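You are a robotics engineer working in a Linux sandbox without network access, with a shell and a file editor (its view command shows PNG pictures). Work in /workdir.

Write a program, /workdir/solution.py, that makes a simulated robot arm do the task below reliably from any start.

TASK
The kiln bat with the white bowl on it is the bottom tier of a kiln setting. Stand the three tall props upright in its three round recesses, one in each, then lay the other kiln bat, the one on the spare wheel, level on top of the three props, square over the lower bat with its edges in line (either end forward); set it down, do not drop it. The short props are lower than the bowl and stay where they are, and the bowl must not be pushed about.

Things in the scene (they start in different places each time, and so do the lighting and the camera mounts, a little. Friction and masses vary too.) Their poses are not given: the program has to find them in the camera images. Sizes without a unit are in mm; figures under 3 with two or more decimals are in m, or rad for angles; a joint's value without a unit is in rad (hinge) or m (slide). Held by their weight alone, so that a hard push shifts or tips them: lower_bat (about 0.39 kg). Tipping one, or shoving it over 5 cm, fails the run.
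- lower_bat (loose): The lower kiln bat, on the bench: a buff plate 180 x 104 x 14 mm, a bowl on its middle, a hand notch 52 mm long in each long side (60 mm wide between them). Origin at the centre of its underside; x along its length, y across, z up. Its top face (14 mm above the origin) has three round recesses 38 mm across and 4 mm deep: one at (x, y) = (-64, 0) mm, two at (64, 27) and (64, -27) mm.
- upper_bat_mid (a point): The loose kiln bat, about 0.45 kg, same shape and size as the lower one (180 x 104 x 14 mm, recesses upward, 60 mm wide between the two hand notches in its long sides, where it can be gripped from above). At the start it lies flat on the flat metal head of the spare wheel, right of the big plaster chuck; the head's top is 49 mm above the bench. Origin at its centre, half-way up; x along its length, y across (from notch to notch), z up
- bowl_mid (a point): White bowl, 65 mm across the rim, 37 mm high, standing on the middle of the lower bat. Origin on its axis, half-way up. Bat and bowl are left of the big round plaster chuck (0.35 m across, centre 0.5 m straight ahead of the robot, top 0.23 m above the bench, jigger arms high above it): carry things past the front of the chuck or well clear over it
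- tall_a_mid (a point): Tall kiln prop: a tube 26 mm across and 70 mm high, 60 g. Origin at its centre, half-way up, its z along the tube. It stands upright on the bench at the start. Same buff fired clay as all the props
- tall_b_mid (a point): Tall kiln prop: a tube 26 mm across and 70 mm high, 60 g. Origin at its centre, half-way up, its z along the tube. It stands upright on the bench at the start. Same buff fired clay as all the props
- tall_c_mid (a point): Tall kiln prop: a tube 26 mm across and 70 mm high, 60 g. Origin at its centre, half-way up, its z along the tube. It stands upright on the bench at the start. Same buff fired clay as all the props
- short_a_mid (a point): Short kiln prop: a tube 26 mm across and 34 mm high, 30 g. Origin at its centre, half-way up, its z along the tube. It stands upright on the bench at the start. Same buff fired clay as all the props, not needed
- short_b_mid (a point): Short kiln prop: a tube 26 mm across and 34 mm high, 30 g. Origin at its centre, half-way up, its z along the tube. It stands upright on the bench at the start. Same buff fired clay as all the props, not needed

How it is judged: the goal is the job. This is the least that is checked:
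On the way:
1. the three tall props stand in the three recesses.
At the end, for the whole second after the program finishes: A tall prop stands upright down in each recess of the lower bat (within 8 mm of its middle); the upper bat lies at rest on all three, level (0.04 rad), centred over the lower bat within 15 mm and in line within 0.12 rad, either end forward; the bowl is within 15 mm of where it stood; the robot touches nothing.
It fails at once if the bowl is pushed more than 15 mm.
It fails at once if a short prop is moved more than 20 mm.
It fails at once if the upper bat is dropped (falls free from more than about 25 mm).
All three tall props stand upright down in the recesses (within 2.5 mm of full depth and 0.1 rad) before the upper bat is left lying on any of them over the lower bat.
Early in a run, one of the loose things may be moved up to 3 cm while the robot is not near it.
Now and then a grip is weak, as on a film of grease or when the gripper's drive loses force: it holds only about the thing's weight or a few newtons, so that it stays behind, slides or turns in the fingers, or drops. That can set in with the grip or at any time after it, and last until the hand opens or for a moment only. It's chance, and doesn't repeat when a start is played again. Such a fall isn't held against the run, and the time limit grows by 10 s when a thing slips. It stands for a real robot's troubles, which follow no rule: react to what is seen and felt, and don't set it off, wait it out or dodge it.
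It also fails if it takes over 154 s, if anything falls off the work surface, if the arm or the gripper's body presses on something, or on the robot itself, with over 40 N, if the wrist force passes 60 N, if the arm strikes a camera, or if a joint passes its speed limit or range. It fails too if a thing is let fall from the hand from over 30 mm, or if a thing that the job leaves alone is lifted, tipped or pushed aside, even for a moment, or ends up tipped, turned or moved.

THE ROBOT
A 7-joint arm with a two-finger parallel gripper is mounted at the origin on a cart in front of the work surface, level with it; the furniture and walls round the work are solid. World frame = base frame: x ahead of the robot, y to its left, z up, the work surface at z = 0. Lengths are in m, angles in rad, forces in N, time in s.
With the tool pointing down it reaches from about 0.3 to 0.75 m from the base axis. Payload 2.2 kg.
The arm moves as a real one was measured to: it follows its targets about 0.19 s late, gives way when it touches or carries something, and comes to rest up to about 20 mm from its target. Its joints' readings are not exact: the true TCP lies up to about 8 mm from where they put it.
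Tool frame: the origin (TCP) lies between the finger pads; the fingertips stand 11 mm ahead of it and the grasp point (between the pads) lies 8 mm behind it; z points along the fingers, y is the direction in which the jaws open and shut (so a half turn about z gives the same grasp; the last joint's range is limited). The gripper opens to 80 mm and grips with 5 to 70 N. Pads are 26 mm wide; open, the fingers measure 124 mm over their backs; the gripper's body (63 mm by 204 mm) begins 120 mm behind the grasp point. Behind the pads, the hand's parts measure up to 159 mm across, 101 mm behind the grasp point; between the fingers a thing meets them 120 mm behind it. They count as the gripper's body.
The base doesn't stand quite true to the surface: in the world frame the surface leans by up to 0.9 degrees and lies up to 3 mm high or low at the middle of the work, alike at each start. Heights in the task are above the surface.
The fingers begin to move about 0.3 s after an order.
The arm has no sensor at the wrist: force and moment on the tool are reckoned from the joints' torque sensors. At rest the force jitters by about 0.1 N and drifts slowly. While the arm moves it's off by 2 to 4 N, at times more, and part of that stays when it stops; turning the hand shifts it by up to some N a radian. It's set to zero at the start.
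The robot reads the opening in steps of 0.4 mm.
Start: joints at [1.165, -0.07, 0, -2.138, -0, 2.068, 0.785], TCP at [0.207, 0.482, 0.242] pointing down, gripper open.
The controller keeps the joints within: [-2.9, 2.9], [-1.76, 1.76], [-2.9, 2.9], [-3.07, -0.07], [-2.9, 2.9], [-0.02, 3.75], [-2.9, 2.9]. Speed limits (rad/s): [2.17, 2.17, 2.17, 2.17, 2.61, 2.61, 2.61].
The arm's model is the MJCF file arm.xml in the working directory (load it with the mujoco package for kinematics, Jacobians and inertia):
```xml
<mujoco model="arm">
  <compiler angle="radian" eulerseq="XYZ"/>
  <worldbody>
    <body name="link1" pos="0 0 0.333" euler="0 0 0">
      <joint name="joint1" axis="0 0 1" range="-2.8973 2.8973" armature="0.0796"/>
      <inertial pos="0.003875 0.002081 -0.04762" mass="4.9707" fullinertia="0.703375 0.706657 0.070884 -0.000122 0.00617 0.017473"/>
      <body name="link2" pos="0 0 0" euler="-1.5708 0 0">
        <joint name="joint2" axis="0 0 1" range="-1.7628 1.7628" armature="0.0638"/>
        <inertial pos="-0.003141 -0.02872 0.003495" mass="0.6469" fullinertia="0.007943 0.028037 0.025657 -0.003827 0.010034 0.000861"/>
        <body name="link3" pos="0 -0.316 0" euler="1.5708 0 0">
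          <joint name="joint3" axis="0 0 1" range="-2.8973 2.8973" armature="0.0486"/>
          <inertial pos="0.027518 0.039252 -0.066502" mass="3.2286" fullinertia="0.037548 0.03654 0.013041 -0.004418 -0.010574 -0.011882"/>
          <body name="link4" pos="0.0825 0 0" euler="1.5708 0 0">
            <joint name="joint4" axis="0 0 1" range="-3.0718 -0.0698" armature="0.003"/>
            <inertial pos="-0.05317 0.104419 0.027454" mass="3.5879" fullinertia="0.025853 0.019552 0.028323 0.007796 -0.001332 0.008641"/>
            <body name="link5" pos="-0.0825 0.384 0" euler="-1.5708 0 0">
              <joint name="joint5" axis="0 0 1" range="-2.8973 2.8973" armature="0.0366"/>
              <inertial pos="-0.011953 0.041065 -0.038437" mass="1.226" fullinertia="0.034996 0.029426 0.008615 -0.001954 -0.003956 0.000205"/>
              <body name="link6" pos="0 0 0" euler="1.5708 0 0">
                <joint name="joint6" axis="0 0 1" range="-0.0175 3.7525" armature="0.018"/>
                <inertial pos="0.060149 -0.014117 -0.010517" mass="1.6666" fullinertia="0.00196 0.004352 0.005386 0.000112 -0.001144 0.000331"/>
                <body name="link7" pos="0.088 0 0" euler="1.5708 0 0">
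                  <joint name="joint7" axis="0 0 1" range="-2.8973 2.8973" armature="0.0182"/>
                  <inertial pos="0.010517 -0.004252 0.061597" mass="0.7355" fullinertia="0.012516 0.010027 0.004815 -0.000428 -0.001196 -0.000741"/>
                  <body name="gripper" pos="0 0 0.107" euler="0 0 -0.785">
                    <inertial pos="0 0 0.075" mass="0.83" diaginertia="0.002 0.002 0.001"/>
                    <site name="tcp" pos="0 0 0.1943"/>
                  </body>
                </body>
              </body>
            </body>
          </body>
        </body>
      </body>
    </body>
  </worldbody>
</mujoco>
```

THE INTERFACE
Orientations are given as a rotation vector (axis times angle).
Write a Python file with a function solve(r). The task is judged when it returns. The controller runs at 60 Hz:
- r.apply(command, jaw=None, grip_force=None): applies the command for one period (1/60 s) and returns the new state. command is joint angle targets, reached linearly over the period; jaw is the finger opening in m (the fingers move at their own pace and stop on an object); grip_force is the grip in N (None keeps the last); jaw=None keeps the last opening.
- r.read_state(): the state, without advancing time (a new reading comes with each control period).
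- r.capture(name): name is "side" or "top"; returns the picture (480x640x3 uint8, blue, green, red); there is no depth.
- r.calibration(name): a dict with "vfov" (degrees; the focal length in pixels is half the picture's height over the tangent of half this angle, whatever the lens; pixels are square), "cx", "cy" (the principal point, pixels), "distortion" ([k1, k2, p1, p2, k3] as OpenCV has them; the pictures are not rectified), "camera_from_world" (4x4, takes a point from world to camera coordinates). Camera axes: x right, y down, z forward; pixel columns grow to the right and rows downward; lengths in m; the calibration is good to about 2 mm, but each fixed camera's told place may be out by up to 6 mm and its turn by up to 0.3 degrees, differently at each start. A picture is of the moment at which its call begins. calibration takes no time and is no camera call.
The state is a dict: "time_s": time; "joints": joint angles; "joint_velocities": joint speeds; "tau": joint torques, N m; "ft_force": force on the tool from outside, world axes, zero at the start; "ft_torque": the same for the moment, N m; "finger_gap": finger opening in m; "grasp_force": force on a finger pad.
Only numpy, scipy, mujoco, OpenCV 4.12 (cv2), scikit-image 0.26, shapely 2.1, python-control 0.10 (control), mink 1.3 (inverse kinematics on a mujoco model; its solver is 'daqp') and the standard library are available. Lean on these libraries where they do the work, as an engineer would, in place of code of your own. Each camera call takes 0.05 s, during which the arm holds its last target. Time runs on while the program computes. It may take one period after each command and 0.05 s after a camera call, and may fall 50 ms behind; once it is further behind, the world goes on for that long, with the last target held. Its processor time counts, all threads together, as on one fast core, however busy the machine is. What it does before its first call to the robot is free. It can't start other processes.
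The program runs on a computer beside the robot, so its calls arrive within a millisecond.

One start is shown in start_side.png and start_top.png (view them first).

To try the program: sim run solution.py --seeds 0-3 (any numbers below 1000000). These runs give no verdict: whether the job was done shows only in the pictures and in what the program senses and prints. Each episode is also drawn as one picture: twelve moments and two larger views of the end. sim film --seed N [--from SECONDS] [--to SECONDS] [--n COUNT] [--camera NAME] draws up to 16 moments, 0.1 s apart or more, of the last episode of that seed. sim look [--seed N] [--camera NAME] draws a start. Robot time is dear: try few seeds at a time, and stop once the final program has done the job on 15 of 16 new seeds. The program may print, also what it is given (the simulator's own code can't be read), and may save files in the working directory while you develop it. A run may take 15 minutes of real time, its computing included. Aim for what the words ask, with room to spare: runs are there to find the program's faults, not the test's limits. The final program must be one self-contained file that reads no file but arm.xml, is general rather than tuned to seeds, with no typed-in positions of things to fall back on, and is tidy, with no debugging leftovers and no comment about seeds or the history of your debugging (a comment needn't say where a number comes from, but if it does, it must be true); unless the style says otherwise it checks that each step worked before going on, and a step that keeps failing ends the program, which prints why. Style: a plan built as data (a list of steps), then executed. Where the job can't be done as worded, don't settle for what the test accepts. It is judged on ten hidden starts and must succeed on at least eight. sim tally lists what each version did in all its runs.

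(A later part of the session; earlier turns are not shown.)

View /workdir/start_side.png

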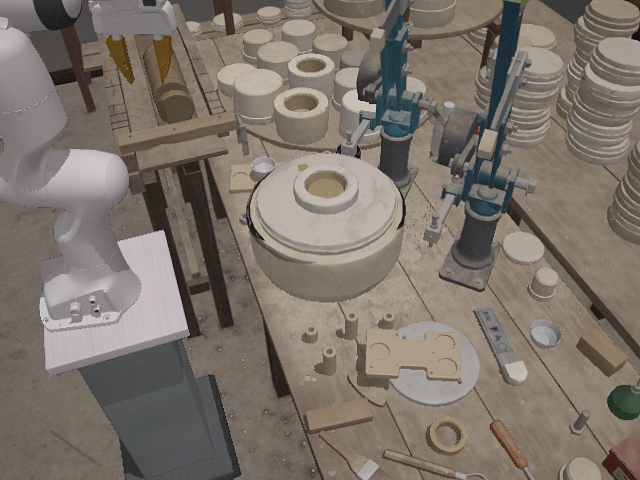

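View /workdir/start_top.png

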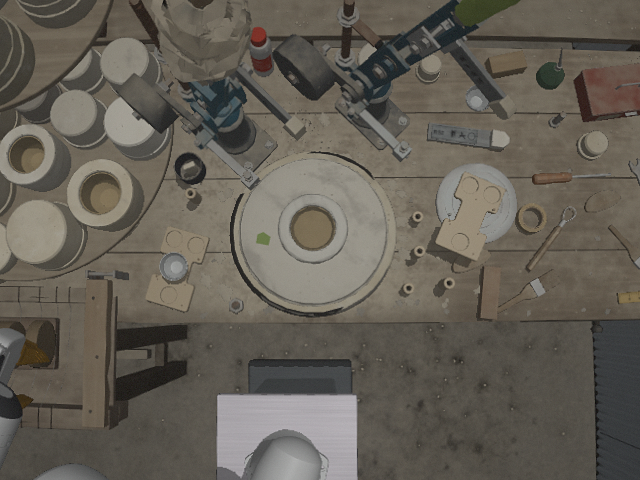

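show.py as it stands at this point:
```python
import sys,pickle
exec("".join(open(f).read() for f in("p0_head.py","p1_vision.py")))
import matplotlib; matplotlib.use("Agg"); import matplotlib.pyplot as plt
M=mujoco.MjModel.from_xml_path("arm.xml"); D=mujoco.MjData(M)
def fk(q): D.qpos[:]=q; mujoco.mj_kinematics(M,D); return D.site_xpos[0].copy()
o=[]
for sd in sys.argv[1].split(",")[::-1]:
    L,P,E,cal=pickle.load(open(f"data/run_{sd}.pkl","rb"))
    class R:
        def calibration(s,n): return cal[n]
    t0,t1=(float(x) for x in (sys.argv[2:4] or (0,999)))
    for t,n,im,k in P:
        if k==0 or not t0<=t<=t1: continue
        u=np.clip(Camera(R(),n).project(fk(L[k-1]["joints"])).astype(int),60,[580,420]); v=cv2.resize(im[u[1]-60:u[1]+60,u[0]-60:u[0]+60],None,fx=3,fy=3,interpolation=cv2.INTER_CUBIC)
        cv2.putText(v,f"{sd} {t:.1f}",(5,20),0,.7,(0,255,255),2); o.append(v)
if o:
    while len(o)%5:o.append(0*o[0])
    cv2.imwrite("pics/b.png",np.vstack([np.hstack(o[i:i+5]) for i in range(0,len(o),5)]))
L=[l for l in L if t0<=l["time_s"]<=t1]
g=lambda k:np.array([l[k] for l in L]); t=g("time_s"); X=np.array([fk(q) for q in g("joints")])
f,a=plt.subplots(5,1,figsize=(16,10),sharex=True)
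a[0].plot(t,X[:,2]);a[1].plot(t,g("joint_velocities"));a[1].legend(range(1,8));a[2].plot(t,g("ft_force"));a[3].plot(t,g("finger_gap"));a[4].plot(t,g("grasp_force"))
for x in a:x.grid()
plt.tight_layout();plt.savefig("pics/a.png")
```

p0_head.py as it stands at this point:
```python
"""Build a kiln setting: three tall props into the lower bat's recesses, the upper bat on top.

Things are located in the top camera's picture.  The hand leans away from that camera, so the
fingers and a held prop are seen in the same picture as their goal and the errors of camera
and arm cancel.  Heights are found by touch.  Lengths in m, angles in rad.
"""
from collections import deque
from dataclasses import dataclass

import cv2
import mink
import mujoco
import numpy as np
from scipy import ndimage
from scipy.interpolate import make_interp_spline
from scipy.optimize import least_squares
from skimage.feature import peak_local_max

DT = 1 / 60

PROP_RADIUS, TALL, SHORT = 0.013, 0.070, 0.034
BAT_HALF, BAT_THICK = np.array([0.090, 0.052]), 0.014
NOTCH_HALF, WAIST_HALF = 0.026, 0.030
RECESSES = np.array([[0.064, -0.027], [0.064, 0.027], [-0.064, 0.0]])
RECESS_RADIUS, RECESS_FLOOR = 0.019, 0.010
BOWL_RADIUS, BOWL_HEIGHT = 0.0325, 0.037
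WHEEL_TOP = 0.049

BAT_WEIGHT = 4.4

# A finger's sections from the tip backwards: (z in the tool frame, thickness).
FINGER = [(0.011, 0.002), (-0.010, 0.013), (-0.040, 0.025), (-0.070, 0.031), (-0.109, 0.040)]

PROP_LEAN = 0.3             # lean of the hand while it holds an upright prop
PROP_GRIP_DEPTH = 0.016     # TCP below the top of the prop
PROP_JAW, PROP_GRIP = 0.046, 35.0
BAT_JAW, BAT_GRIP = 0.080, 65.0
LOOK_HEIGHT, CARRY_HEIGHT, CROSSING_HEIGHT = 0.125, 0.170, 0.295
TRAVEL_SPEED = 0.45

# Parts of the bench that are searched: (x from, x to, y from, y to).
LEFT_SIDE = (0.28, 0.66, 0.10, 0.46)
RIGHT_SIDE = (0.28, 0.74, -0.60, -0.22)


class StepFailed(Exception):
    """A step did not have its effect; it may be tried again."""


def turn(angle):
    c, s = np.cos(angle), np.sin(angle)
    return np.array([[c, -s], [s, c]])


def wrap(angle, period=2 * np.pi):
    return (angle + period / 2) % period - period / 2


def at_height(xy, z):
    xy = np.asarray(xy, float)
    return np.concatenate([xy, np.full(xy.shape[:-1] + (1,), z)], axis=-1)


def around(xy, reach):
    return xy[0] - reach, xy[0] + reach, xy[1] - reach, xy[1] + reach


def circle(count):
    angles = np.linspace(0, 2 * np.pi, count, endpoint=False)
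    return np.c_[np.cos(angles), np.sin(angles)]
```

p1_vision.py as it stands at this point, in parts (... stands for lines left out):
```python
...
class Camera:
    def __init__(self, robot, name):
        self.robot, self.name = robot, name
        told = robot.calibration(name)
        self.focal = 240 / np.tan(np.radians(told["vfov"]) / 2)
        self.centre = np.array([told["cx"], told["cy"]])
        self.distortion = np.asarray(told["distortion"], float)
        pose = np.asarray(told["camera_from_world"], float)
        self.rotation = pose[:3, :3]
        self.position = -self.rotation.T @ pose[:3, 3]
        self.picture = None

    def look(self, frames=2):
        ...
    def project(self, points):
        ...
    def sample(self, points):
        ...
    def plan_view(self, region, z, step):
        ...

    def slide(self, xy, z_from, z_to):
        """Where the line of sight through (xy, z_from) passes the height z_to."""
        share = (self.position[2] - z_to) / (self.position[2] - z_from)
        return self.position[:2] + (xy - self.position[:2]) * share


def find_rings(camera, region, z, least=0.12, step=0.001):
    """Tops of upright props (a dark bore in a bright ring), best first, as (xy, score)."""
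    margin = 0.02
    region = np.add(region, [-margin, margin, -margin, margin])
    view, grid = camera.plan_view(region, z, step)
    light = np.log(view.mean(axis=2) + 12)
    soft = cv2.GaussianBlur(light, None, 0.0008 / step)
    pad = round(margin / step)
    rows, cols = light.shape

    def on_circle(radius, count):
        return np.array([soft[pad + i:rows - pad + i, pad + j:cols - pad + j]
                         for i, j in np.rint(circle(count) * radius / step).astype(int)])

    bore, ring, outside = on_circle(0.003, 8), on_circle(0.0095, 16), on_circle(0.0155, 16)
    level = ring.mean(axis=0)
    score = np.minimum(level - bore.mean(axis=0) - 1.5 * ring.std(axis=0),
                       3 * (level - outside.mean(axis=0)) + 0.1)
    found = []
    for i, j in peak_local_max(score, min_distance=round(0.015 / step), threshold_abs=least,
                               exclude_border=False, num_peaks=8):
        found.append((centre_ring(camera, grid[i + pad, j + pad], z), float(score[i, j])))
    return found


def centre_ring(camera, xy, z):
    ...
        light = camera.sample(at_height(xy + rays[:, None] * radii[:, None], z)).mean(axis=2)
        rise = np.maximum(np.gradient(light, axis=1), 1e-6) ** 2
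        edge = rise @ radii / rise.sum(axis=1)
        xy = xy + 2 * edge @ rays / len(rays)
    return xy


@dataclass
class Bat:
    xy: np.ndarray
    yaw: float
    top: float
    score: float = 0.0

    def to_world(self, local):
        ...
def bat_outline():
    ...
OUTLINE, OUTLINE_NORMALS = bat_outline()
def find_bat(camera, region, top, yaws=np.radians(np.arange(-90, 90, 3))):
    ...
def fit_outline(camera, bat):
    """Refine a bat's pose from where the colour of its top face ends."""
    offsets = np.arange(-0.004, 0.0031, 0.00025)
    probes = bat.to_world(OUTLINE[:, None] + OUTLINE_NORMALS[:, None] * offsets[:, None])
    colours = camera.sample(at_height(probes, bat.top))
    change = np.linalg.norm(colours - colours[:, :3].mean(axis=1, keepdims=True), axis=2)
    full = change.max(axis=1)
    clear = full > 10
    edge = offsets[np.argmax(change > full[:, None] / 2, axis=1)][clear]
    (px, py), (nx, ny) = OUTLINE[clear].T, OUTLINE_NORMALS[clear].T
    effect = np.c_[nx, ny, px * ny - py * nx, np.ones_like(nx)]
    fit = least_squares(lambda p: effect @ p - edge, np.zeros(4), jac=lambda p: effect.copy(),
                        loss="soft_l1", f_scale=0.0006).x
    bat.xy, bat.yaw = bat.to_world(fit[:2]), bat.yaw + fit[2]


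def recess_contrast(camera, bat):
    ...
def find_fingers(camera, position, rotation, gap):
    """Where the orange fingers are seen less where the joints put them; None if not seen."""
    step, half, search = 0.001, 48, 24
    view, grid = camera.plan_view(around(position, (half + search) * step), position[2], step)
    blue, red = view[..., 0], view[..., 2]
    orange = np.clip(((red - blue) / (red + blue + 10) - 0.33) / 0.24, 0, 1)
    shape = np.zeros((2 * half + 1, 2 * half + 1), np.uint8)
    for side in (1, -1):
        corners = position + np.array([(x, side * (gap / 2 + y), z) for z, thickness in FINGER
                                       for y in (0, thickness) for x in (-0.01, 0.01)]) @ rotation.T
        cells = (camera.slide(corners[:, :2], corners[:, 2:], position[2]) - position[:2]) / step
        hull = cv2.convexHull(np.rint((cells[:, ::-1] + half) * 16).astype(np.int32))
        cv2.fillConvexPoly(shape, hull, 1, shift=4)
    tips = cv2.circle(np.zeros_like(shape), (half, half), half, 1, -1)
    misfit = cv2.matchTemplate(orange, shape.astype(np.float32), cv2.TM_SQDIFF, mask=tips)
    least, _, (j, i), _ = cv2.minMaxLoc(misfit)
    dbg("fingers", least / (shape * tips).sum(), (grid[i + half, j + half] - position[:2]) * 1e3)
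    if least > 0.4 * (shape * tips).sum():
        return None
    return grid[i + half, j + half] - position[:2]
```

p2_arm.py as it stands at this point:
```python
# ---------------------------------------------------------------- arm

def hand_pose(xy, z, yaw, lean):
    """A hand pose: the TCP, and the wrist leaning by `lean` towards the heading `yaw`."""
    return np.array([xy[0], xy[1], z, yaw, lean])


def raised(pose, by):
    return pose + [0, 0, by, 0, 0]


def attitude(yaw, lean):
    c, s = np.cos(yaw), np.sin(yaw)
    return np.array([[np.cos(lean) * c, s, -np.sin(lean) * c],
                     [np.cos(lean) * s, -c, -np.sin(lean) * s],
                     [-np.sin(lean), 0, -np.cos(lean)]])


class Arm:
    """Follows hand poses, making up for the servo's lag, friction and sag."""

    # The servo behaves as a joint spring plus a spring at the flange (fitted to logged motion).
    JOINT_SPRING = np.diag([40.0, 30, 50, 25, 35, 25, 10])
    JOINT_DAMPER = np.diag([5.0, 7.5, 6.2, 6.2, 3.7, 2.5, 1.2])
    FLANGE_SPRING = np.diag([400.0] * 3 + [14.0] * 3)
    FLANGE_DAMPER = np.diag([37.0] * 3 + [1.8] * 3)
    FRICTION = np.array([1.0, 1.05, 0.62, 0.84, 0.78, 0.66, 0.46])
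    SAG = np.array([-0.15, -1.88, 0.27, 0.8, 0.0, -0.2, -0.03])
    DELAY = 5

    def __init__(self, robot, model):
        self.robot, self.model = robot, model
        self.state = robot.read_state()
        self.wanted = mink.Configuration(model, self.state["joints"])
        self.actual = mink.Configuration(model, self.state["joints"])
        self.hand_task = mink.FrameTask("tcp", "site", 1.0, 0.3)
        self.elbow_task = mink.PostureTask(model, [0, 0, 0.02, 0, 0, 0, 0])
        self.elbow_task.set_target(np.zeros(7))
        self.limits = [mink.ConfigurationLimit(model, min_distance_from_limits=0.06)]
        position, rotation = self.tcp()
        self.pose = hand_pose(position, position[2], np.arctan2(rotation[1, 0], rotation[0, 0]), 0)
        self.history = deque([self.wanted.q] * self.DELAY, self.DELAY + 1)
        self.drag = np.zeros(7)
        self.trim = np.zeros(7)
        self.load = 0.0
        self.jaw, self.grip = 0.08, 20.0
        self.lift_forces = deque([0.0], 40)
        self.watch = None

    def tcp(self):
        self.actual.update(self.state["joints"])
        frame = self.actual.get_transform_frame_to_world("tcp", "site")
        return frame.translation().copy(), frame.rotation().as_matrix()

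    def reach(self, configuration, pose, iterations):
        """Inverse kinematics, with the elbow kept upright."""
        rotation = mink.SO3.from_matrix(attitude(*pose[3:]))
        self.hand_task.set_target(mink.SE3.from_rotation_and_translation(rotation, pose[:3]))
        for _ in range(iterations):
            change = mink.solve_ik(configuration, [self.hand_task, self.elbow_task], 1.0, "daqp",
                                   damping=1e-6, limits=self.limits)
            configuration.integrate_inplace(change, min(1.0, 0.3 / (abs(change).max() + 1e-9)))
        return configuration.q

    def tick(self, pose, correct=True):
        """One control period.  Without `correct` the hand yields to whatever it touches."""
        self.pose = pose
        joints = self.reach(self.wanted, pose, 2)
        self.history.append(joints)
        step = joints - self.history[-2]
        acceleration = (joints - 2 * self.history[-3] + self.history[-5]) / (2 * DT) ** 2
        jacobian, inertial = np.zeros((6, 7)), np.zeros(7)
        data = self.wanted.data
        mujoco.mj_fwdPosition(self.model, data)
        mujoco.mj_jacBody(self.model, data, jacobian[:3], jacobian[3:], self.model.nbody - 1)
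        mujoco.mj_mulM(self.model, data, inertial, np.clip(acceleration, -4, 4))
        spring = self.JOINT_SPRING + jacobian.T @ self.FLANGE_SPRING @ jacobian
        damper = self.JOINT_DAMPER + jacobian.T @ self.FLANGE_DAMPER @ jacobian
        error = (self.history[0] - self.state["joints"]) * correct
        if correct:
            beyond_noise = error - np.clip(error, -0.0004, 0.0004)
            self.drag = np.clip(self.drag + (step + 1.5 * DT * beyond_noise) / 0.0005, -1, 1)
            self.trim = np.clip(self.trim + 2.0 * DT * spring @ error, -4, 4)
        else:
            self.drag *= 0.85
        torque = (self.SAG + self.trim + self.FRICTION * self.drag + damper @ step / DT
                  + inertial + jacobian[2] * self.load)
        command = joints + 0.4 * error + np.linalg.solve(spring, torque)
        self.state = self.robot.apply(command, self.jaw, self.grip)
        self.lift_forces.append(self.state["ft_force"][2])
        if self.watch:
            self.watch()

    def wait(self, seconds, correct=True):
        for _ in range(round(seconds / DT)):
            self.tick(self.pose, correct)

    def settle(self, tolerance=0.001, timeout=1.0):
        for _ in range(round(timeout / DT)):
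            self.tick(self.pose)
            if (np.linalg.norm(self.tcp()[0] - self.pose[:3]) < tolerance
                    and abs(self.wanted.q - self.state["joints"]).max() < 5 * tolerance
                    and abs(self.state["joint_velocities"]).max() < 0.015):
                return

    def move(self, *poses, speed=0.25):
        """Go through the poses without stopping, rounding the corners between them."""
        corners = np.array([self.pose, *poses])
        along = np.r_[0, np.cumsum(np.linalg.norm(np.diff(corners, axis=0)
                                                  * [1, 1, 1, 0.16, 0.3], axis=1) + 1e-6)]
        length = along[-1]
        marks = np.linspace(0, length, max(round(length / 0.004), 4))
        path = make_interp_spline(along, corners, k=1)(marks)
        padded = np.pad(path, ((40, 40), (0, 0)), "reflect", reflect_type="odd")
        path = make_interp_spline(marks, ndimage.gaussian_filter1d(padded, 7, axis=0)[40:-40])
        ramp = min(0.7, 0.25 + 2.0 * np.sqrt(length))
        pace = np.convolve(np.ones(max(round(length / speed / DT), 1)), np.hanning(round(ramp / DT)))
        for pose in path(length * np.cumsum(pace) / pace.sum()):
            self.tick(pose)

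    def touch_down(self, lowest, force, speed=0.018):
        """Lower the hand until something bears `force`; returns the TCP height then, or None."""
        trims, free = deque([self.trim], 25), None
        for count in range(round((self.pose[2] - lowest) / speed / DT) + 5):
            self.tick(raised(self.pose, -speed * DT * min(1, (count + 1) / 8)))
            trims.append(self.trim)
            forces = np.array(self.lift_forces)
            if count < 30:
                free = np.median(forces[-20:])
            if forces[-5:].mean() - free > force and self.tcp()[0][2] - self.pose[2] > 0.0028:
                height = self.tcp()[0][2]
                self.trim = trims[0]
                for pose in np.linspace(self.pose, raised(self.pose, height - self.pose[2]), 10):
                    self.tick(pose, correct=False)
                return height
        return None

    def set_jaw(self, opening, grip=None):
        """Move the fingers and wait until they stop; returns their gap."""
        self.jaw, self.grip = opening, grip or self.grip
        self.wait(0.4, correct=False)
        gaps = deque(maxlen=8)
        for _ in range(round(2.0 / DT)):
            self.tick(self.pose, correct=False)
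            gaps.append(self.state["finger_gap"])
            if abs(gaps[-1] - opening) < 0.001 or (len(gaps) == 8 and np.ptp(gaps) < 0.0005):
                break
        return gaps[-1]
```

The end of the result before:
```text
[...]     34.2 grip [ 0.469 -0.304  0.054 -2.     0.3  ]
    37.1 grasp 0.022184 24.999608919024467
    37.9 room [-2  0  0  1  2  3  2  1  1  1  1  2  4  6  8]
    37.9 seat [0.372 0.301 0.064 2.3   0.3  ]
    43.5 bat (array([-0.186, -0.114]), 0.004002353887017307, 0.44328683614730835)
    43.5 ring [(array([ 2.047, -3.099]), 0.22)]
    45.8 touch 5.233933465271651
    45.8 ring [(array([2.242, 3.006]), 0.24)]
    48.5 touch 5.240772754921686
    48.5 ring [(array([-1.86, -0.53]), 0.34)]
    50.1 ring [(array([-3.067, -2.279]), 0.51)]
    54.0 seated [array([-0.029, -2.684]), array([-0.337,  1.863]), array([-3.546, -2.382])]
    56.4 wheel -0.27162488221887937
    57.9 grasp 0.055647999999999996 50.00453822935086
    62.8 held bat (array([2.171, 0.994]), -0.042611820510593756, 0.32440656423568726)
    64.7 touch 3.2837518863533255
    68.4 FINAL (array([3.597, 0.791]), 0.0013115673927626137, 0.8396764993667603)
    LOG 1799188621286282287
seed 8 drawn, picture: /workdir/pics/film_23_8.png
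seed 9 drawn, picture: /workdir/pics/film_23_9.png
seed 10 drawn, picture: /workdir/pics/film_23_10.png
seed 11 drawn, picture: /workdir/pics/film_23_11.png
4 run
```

```bash
cd /workdir; python show.py 11,10
```

View /workdir/pics/a.png

View /workdir/pics/b.png

View /workdir/pics/film_23_11.png

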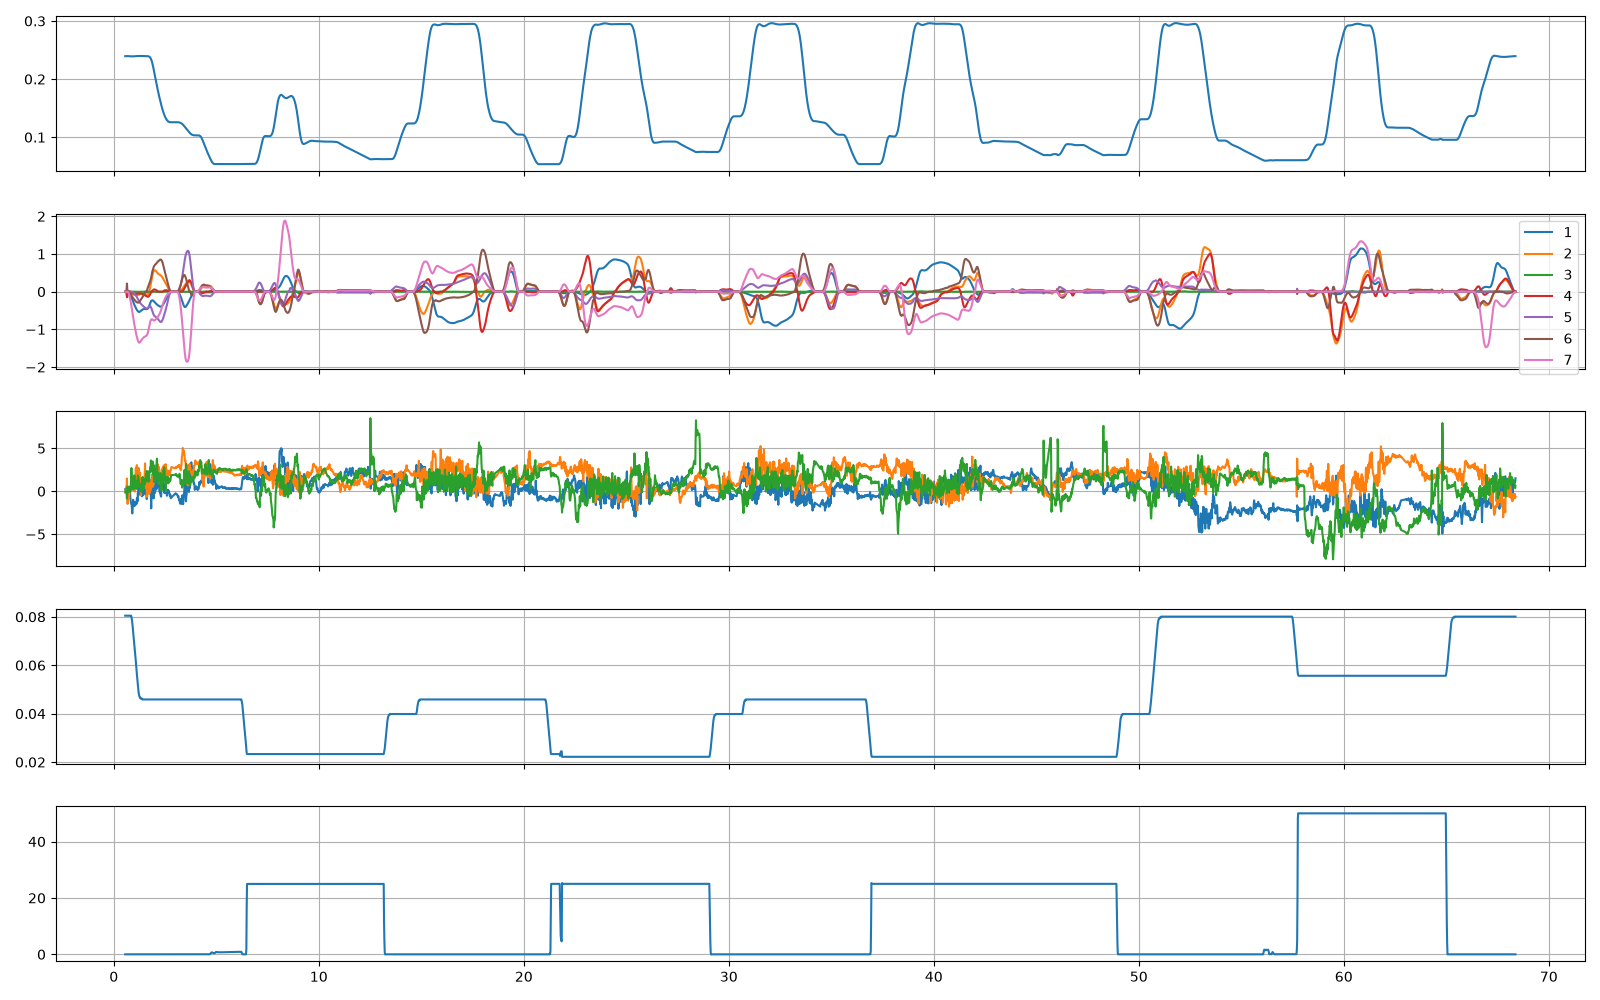

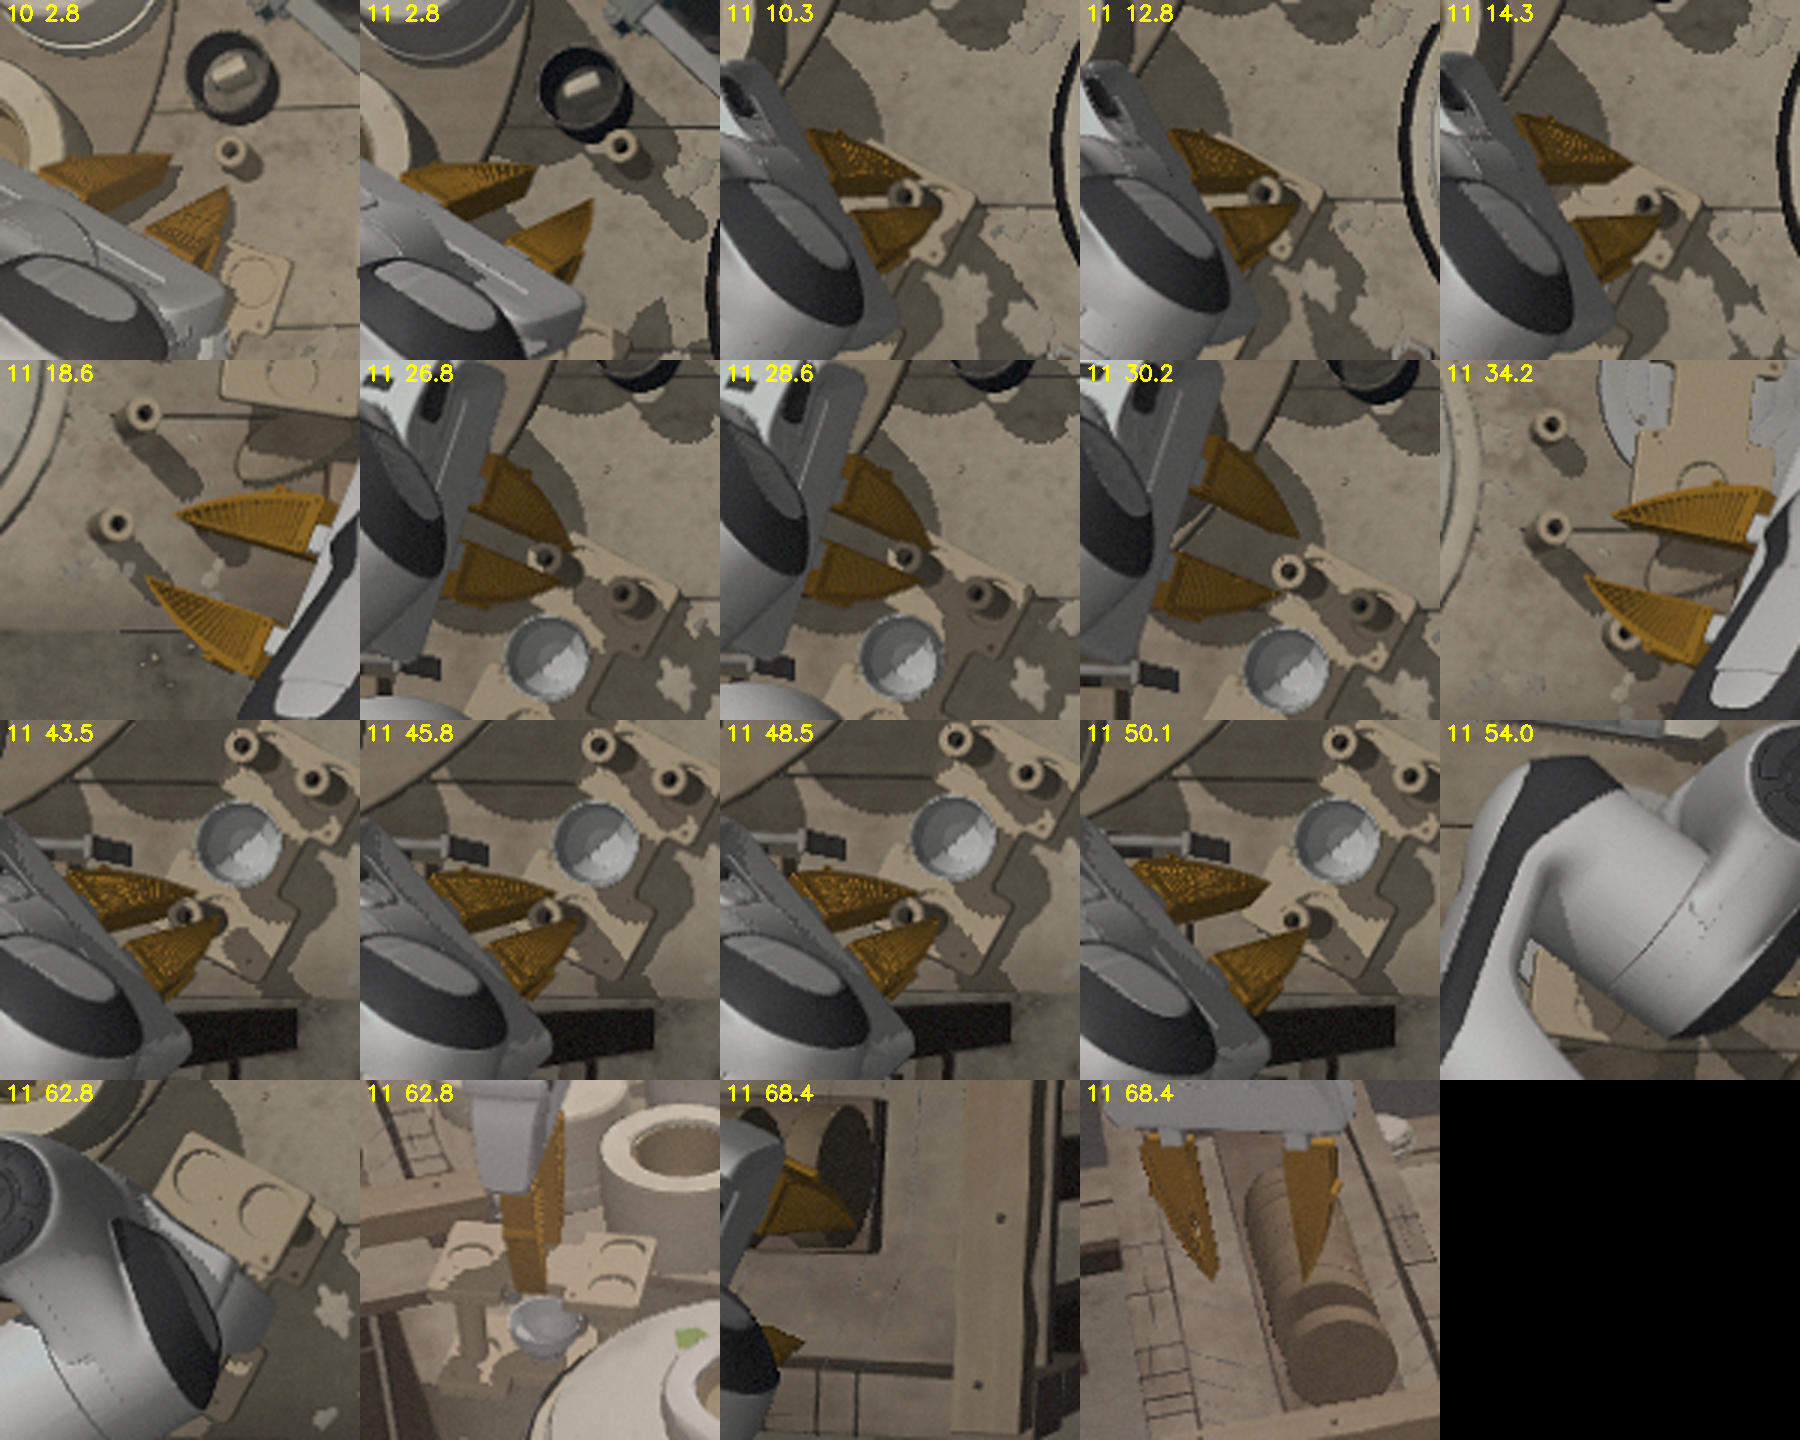

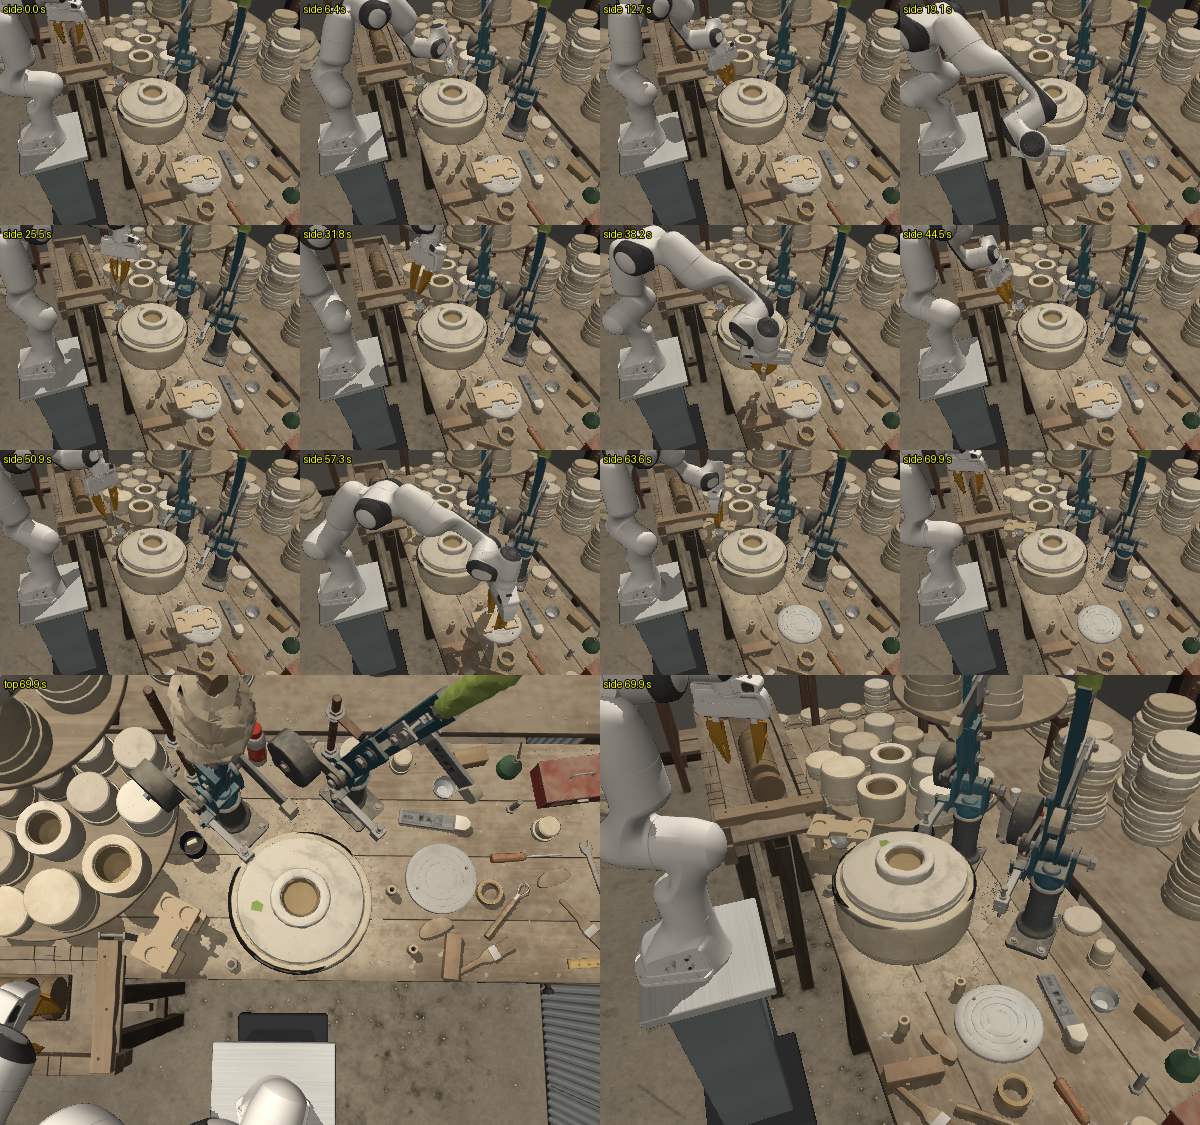

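```bash
cd /workdir; cat > ev.py <<'E'
import sys,pickle,numpy as np
from scipy import ndimage
for sd in sys.argv[1:]:
    L,P,E,cal=pickle.load(open(f"data/run_{sd}.pkl","rb"))
    if not L: continue
    g=lambda k:np.array([l[k] for l in L]); t=g("time_s"); f=g("grasp_force"); gap=g("finger_gap"); gr=g("grip")
    lab,n=ndimage.label(g("jaw")==0)
    for k in range(1,n+1):
        I=np.where(lab==k)[0]; i0=I[np.argmax(f[I]>.3)]; I=I[I>i0+4]; l2,m=ndimage.label(f[I]<.7*gr[I])
        for j in range(1,m+1):
            J=I[l2==j]; print(sd,"grasp",k,"at %.1f weak from +%.2f for %.2f (held %.1f) force %.1f gap %.1f..%.1f"%(t[i0],t[J[0]]-t[i0],t[J[-1]]-t[J[0]],t[I[-1]]-t[i0],np.median(f[J]),gap[J].max()*1e3,gap[J[-1]]*1e3))
E
python ev.py 8 9 11
cat > tc.py <<'E'
import sys,pickle,numpy as np,mujoco
import matplotlib; matplotlib.use("Agg"); import matplotlib.pyplot as plt
M=mujoco.MjModel.from_xml_path("arm.xml"); D=mujoco.MjData(M)
def fk(q): D.qpos[:]=q; mujoco.mj_kinematics(M,D); return D.site_xpos[0].copy()
f,ax=plt.subplots(4,5,figsize=(19,12)); ax=iter(ax.flat)
for sd in sys.argv[1:]:
    L,P,E,cal=pickle.load(open(f"data/run_{sd}.pkl","rb"))
    for te,n in E:
        if n in("touch","wheel"):
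            S=[l for l in L if te-2<l["time_s"]<te+.8]; g=lambda k:np.array([l[k] for l in S]); t=g("time_s"); X=np.array([fk(q) for q in g("joints")]); a=next(ax,None)
            if a is None: break
            a.plot(t,np.clip((X-X[np.argmin(abs(t-te))])*1e3,-8,8));a.plot(t,g("ft_force")[:,2],"k");a.plot(t,np.minimum(g("grasp_force"),9),"m");a.set_title(sd+n);a.grid()
plt.tight_layout();plt.savefig("pics/a.png")
E
python tc.py 8 9 11
```

View /workdir/pics/a.png

```text
11 grasp 1 at 5.9 weak from +0.08 for 0.47 (held 6.8) force 0.9 gap 45.9..23.7
11 grasp 2 at 21.3 weak from +0.48 for 0.07 (held 7.3) force 5.4 gap 24.4..24.4
```

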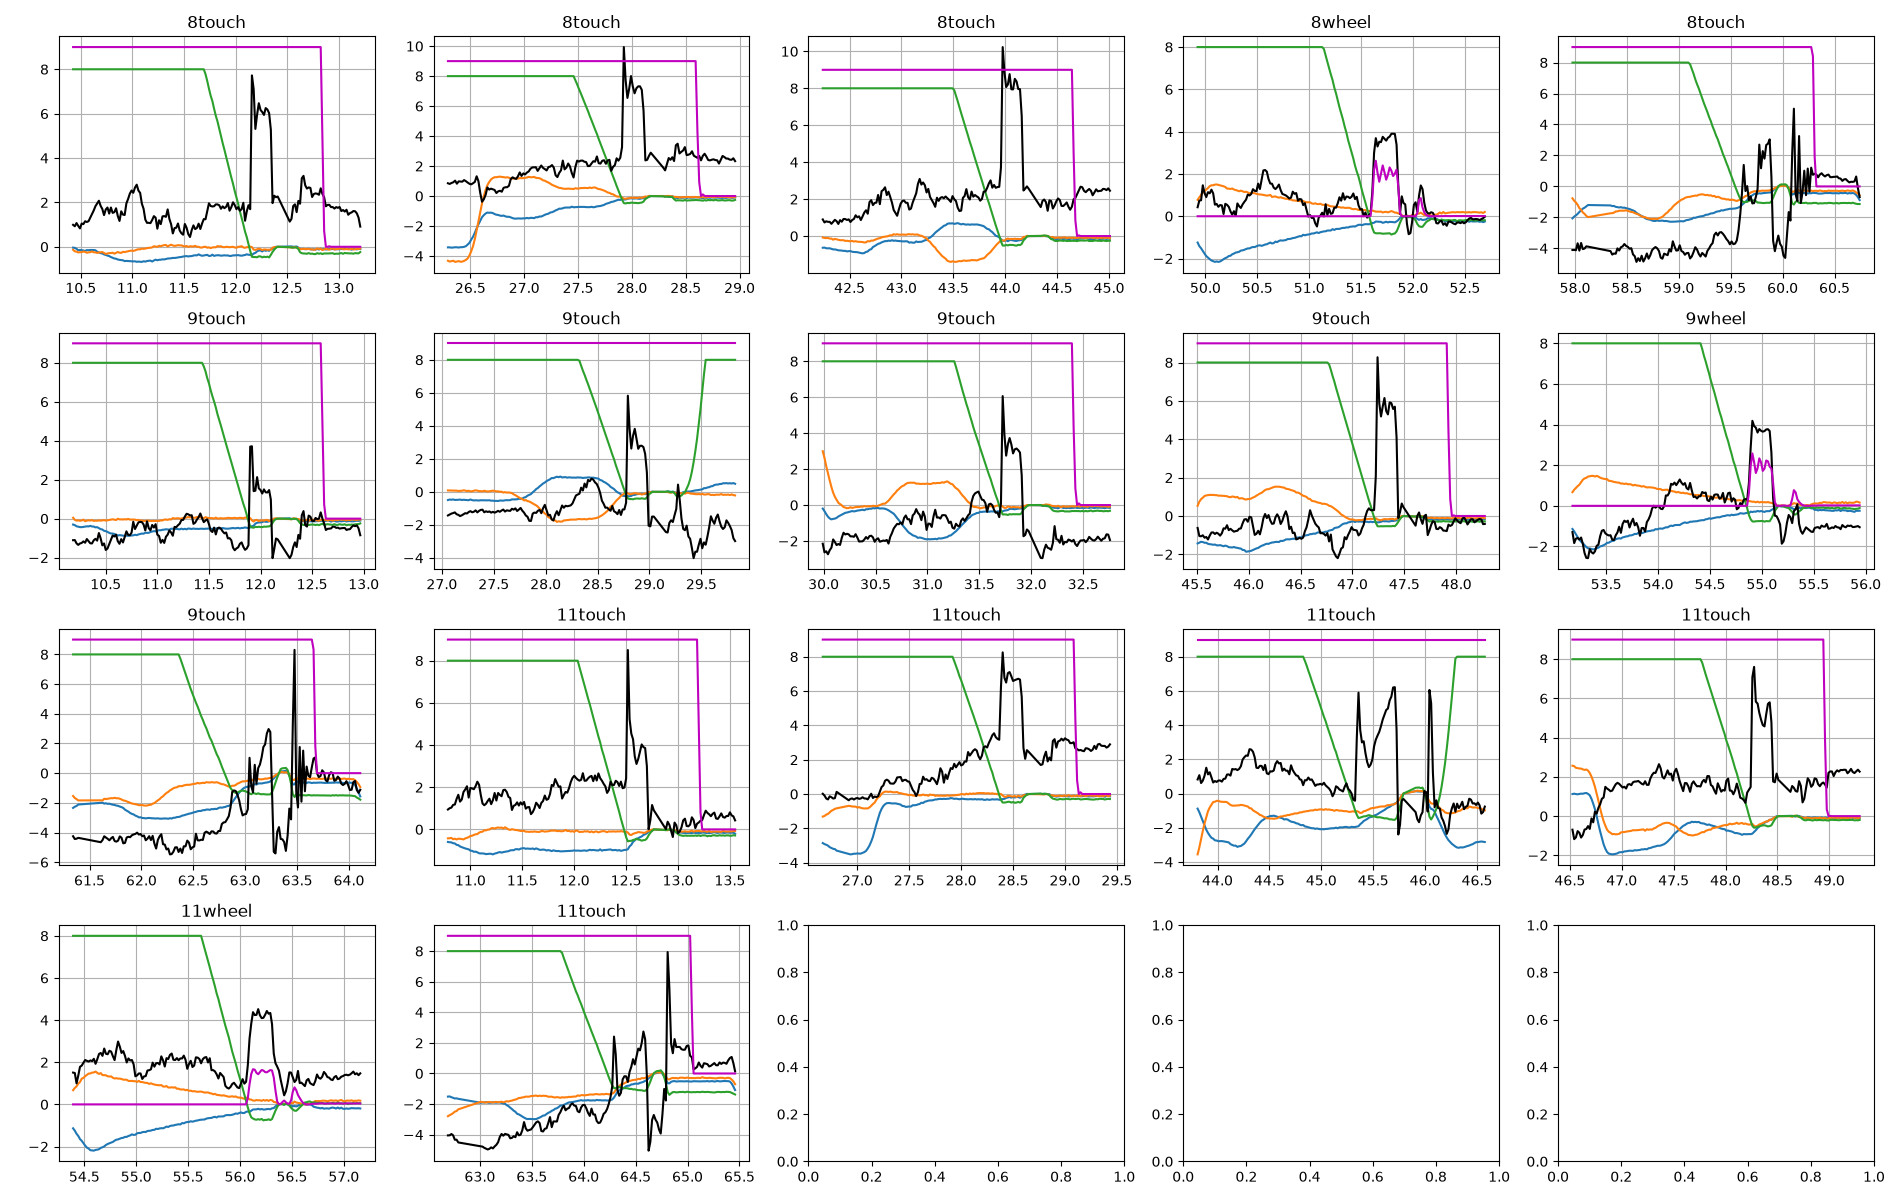

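```bash
cd /workdir; cat > ed.py <<'E'
def sub(f,a,b):
    s=open(f).read(); assert a in s,a; open(f,"w").write(s.replace(a,b))
def span(f,a,b,new):
    s=open(f).read(); i=s.index(a); j=s.index(b,i) if b else len(s); open(f,"w").write(s[:i]+new+s[j:])
E
python - <<'E'
from ed import *
sub("p0_head.py","DT = 1 / 60\n",'''DT = 1 / 60

# All places are reckoned in the bench's frame.  Its fixed lean and height against the robot's
# base were measured by touch.
BENCH_LEAN = Rotation.from_rotvec([0.006, -0.0145, 0.0])
BENCH_ORIGIN = np.array([0.0, 0.0, -0.005])
''')
sub("p0_head.py","from skimage","from scipy.spatial.transform import Rotation\nfrom skimage")
sub("p1_vision.py",'''        self.rotation = pose[:3, :3]
        self.position = -self.rotation.T @ pose[:3, 3]
''','''        self.rotation = pose[:3, :3] @ BENCH_LEAN.as_matrix()
        self.position = -self.rotation.T @ (pose[:3, 3] + pose[:3, :3] @ BENCH_ORIGIN)
''')
span("p1_vision.py","def find_rings","@dataclass",'''def find_rings(camera, region, z, least, shaded=False):
    """Tops of upright props (a dark bore in a bright ring), best first, as (xy, score).

    With `shaded`, the ring need neither be evenly lit nor brighter than what lies round it.
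    """
    step, pad = 0.001, 20
    view, grid = camera.plan_view(region + pad * step * np.array([-1, 1, -1, 1]), z, step)
    light = cv2.GaussianBlur(np.log(view.mean(axis=2) + 12), None, 0.8)
    rows, cols = light.shape

    def on_circle(radius, count):
        return np.array([light[pad + i:rows - pad + i, pad + j:cols - pad + j]
                         for i, j in np.rint(circle(count) * radius / step).astype(int)])

    bore, ring = on_circle(0.003, 8).mean(axis=0), on_circle(0.0095, 16)
    if shaded:
        score = np.sort(ring, axis=0)[:4].mean(axis=0) - bore
    else:
        level, outside = ring.mean(axis=0), on_circle(0.0155, 16).mean(axis=0)
        score = np.minimum(level - bore - 1.5 * ring.std(axis=0), 3 * (level - outside) + 0.1)
    peaks = peak_local_max(score, min_distance=15, threshold_abs=least, exclude_border=False)
    return [(centre_ring(camera, grid[i + pad, j + pad], z), float(score[i, j])) for i, j in peaks]


def centre_ring(camera, xy, z):
    """Refine a ring's centre by fitting a circle to the edge of its bore."""
    rays, radii = circle(24), np.arange(0.002, 0.0091, 0.00025)
    for _ in range(2):
        light = camera.sample(at_height(xy + rays[:, None] * radii[:, None], z)).mean(axis=2)
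        rise = np.maximum(np.gradient(np.log(light + 12), axis=1), 1e-6) ** 2
        edge = rise @ radii / rise.sum(axis=1)
        xy = xy + 2 * edge @ rays / len(rays)
    return xy


''')
sub("p1_vision.py",'''    effect = np.c_[nx, ny, px * ny - py * nx, np.ones_like(nx)]
    fit = least_squares(lambda p: effect @ p - edge, np.zeros(4), jac=lambda p: effect.copy(),
                        loss="soft_l1", f_scale=0.0006).x''','''    effect = np.c_[nx, ny, px * ny - py * nx]
    fit = least_squares(lambda p: effect @ p - edge - chamfer, np.zeros(3),
                        loss="cauchy", f_scale=0.0006).x''')
sub("p1_vision.py","    offsets = np.arange(-0.004, 0.0031, 0.00025)","    offsets, chamfer = np.arange(-0.005, 0.0031, 0.00025), 0.0005")
sub("p1_vision.py","    orange = np.clip(((red - blue) / (red + blue + 10) - 0.33) / 0.24, 0, 1)\n",'''    warmth = (red - blue) / (red + blue + 10)
    ground, finger = np.percentile(warmth, [50, 93]).astype(np.float32)
    orange = np.clip(2 * (warmth - ground) / max(finger - ground, 0.1) - 0.5, 0, 1)
''')
sub("p2_arm.py",'''    def __init__(self, robot, model):
''','''    def __init__(self, robot):
        model = mujoco.MjModel.from_xml_path("arm.xml")
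        base = model.body("link1")
        base.pos = BENCH_LEAN.inv().apply(base.pos - BENCH_ORIGIN)
        base.quat = np.roll(BENCH_LEAN.inv().as_quat(), 1)
''')
sub("p3_room.py","rod((0.742, 0.28, 0.23), (0.742, 0.28, 0.24), 0.066),    ","rod((0.747, 0.283, 0.235), (0.77, 0.258, 0.235), 0.068), ")
E
cat > t3.py <<'E'
import pickle,sys
exec("".join(open(f).read() for f in("p0_head.py","p1_vision.py","p2_arm.py")))
np.set_printoptions(precision=1,suppress=True,linewidth=200,legacy="1.25")
def dbg(*a): print("  ",*a)
for sd in sys.argv[1:]:
    L,P,E,cal=pickle.load(open(f"data/run_{sd}.pkl","rb"))
    class R:
        def calibration(s,n): return cal[n]
        def read_state(s): return L[0]
    c=Camera(R(),"top"); a=Arm(R()); print(sd)
    for t,n,im,k in P:
        if n!="top":continue
        c.picture=im.astype(np.float32)
        if k==0: lo=find_bat(c,LEFT_SIDE,.014); print([round(s,2) for r in(LEFT_SIDE,RIGHT_SIDE) for _,s in find_rings(c,r,.07,.25,True)]); continue
        a.state=L[k-1]; p,Rm=a.tcp(); g=a.state["finger_gap"]
        if abs(g-.046)<.002: find_fingers(c,p,Rm,g)
        if g<.03:
            b=find_bat(c,around(lo.xy,.15),.014,lo.yaw+np.radians(np.arange(-18,19,3)))
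            print("   held %.1f"%t,[((x-p[:2])*1e3,round(s,2)) for x,s in find_rings(c,around(p,.03),p[2]+.016,.03,True)],b and((b.xy-lo.xy)*1e3,round(b.yaw-lo.yaw,3),round(b.score,2)))
E
python t3.py 8 9 10 11
```

```text
8
[1.25, 0.48, 0.45, 0.29, 0.26, 1.18, 1.14, 1.13, 1.13, 0.57, 0.42, 0.36, 0.35, 0.32, 0.3, 0.29, 0.28, 0.26, 0.25]
   fingers 0.12728054138496842 [-2. -6.]
   held 10.0 [(array([-2.9, -2.1]), 0.71), (array([-22.9, -12.3]), 0.07)] (array([1.1, 0.7]), -0.0, 0.52)
   held 12.4 [(array([-2.9, -2.1]), 0.71), (array([-22.4, -12.3]), 0.07), (array([19.9, 27.7]), 0.05), (array([-10.1,  24.6]), 0.04)] (array([1.1, 0.7]), 0.002, 0.56)
   fingers 0.07211596392141055 [-1.  2.]
   held 26.2 [(array([-4.8, -6.7]), 0.74)] (array([0.8, 0.7]), 0.001, 0.53)
   held 28.2 [(array([-4.6, -6.7]), 0.72), (array([-22.6,  -7.3]), 0.05), (array([ 30.5, -10.2]), 0.03)] (array([0.9, 0.6]), -0.002, 0.56)
   fingers 0.0514872053028208 [-2.  0.]
   held 41.6 [(array([-3.3, -3.6]), 0.87), (array([29.9, 26.3]), 0.07), (array([  1.4, -23.5]), 0.06)] (array([1.1, 0.8]), -0.001, 0.46)
   held 44.2 [(array([-3.6, -3.8]), 0.84), (array([29. , 27.9]), 0.09), (array([-0.7, 28.9]), 0.07), (array([ 26.5, -16.7]), 0.04)] (array([1.1, 0.7]), -0.004, 0.41)
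9
[1.49, 0.43, 0.4, 0.39, 0.38, 0.28, 0.27, 0.26, 0.25, 0.25, 1.49, 1.44, 1.34, 1.33, 0.46, 0.42, 0.41, 0.41, 0.34, 0.32, 0.31]
   fingers 0.12352116153808403 [ 5. -2.]
   held 9.8 [(array([4.9, 2.7]), 0.72), (array([ -4. , -21.4]), 0.08)] (array([0.2, 0.1]), 0.003, 0.49)
   held 12.2 [(array([5. , 2.6]), 0.67)] (array([0.3, 0.2]), 0.001, 0.6)
   fingers 0.07453158938831278 [7. 6.]
   held 26.4 [(array([ 3.2, -2.5]), 0.77), (array([29.3, 28.3]), 0.07), (array([-23. ,  21.3]), 0.06)] (array([0.1, 0.2]), 0.002, 0.64)
   held 29.0 [(array([ 3.4, -2.7]), 0.83), (array([-23.8,  20.1]), 0.07), (array([ -0.9, -22.2]), 0.06)] (array([0.2, 0.1]), -0.0, 0.64)
   held 32.0 [(array([ 3.3, -2.7]), 0.82), (array([-23.9,  19.2]), 0.04)] (array([0.3, 0.2]), 0.001, 0.65)
   fingers 0.05392075596816976 [6. 5.]
   held 45.1 [(array([ 4.3, -0.1]), 0.73), (array([-18.8,  28.2]), 0.03)] (array([0.5, 0.4]), -0.002, 0.39)
   held 47.5 [(array([ 3.9, -0.3]), 0.71), (array([ -0.5, -20.8]), 0.08), (array([24.8,  0.8]), 0.07), (array([ 1.9, 23.4]), 0.05), (array([-26.8, -26.6]), 0.03)] (array([0.6, 0.4]), -0.001, 0.4)
10
[0.74, 0.28, 1.25, 1.08, 1.06, 1.02, 0.54, 0.36, 0.31, 0.27, 0.26, 0.25]
   fingers 0.08794699504876592 [-2. -3.]
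11
[1.17, 0.34, 0.29, 0.27, 0.27, 0.26, 1.34, 1.32, 1.29, 1.22, 0.51, 0.39, 0.32, 0.3, 0.28]
   fingers 0.1124401498988753 [-10.  -6.]
   held 10.3 [(array([-10.1,  -4.1]), 0.37), (array([-15.5, -24.9]), 0.12), (array([-24.3,  26.1]), 0.08)] (array([-4.9,  2.1]), 3.151, 0.34)
   held 12.8 [(array([-10.1,  -4.3]), 0.47), (array([-24.9,  24.2]), 0.11), (array([-17.3, -26.2]), 0.05), (array([23.1, 29.5]), 0.04)] (array([-4.5, -2.1]), 3.196, 0.36)
   fingers 0.06077329353366732 [-7.  3.]
   held 26.8 [(array([-12.6,  -6.2]), 0.64), (array([12.9, 20.3]), 0.06), (array([5.2, 1.5]), 0.05), (array([ 19.5, -28.2]), 0.03)] (array([-0.1,  0.1]), 0.002, 0.51)
   held 28.6 [(array([-13. ,  -6.4]), 0.58), (array([14.5, 26.2]), 0.09), (array([-18.4, -27.7]), 0.09), (array([6.9, 8.7]), 0.06), (array([-19.2,  14.1]), 0.04)] (array([0. , 0.1]), 0.002, 0.44)
   fingers 0.062430753546246026 [-8.  3.]
   held 43.5 [(array([-9.7, -6.2]), 0.25), (array([ 27.8, -21.8]), 0.11), (array([-8.7, 14.6]), 0.05), (array([12.9, 24. ]), 0.04)] (array([-0.2,  0. ]), 0.003, 0.45)
   held 45.8 [(array([-9.8, -6.4]), 0.3), (array([ 27.8, -20.7]), 0.1), (array([ -8.5, -28.2]), 0.08), (array([-7.6, 12.2]), 0.08)] (array([-0.2,  0.1]), 0.003, 0.47)
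   held 48.5 [(array([-9.8, -6.1]), 0.35), (array([-7.4, 11.4]), 0.07), (array([ -7.3, -27.6]), 0.04)] (array([-0.1,  0.2]), 0.002, 0.45)
```

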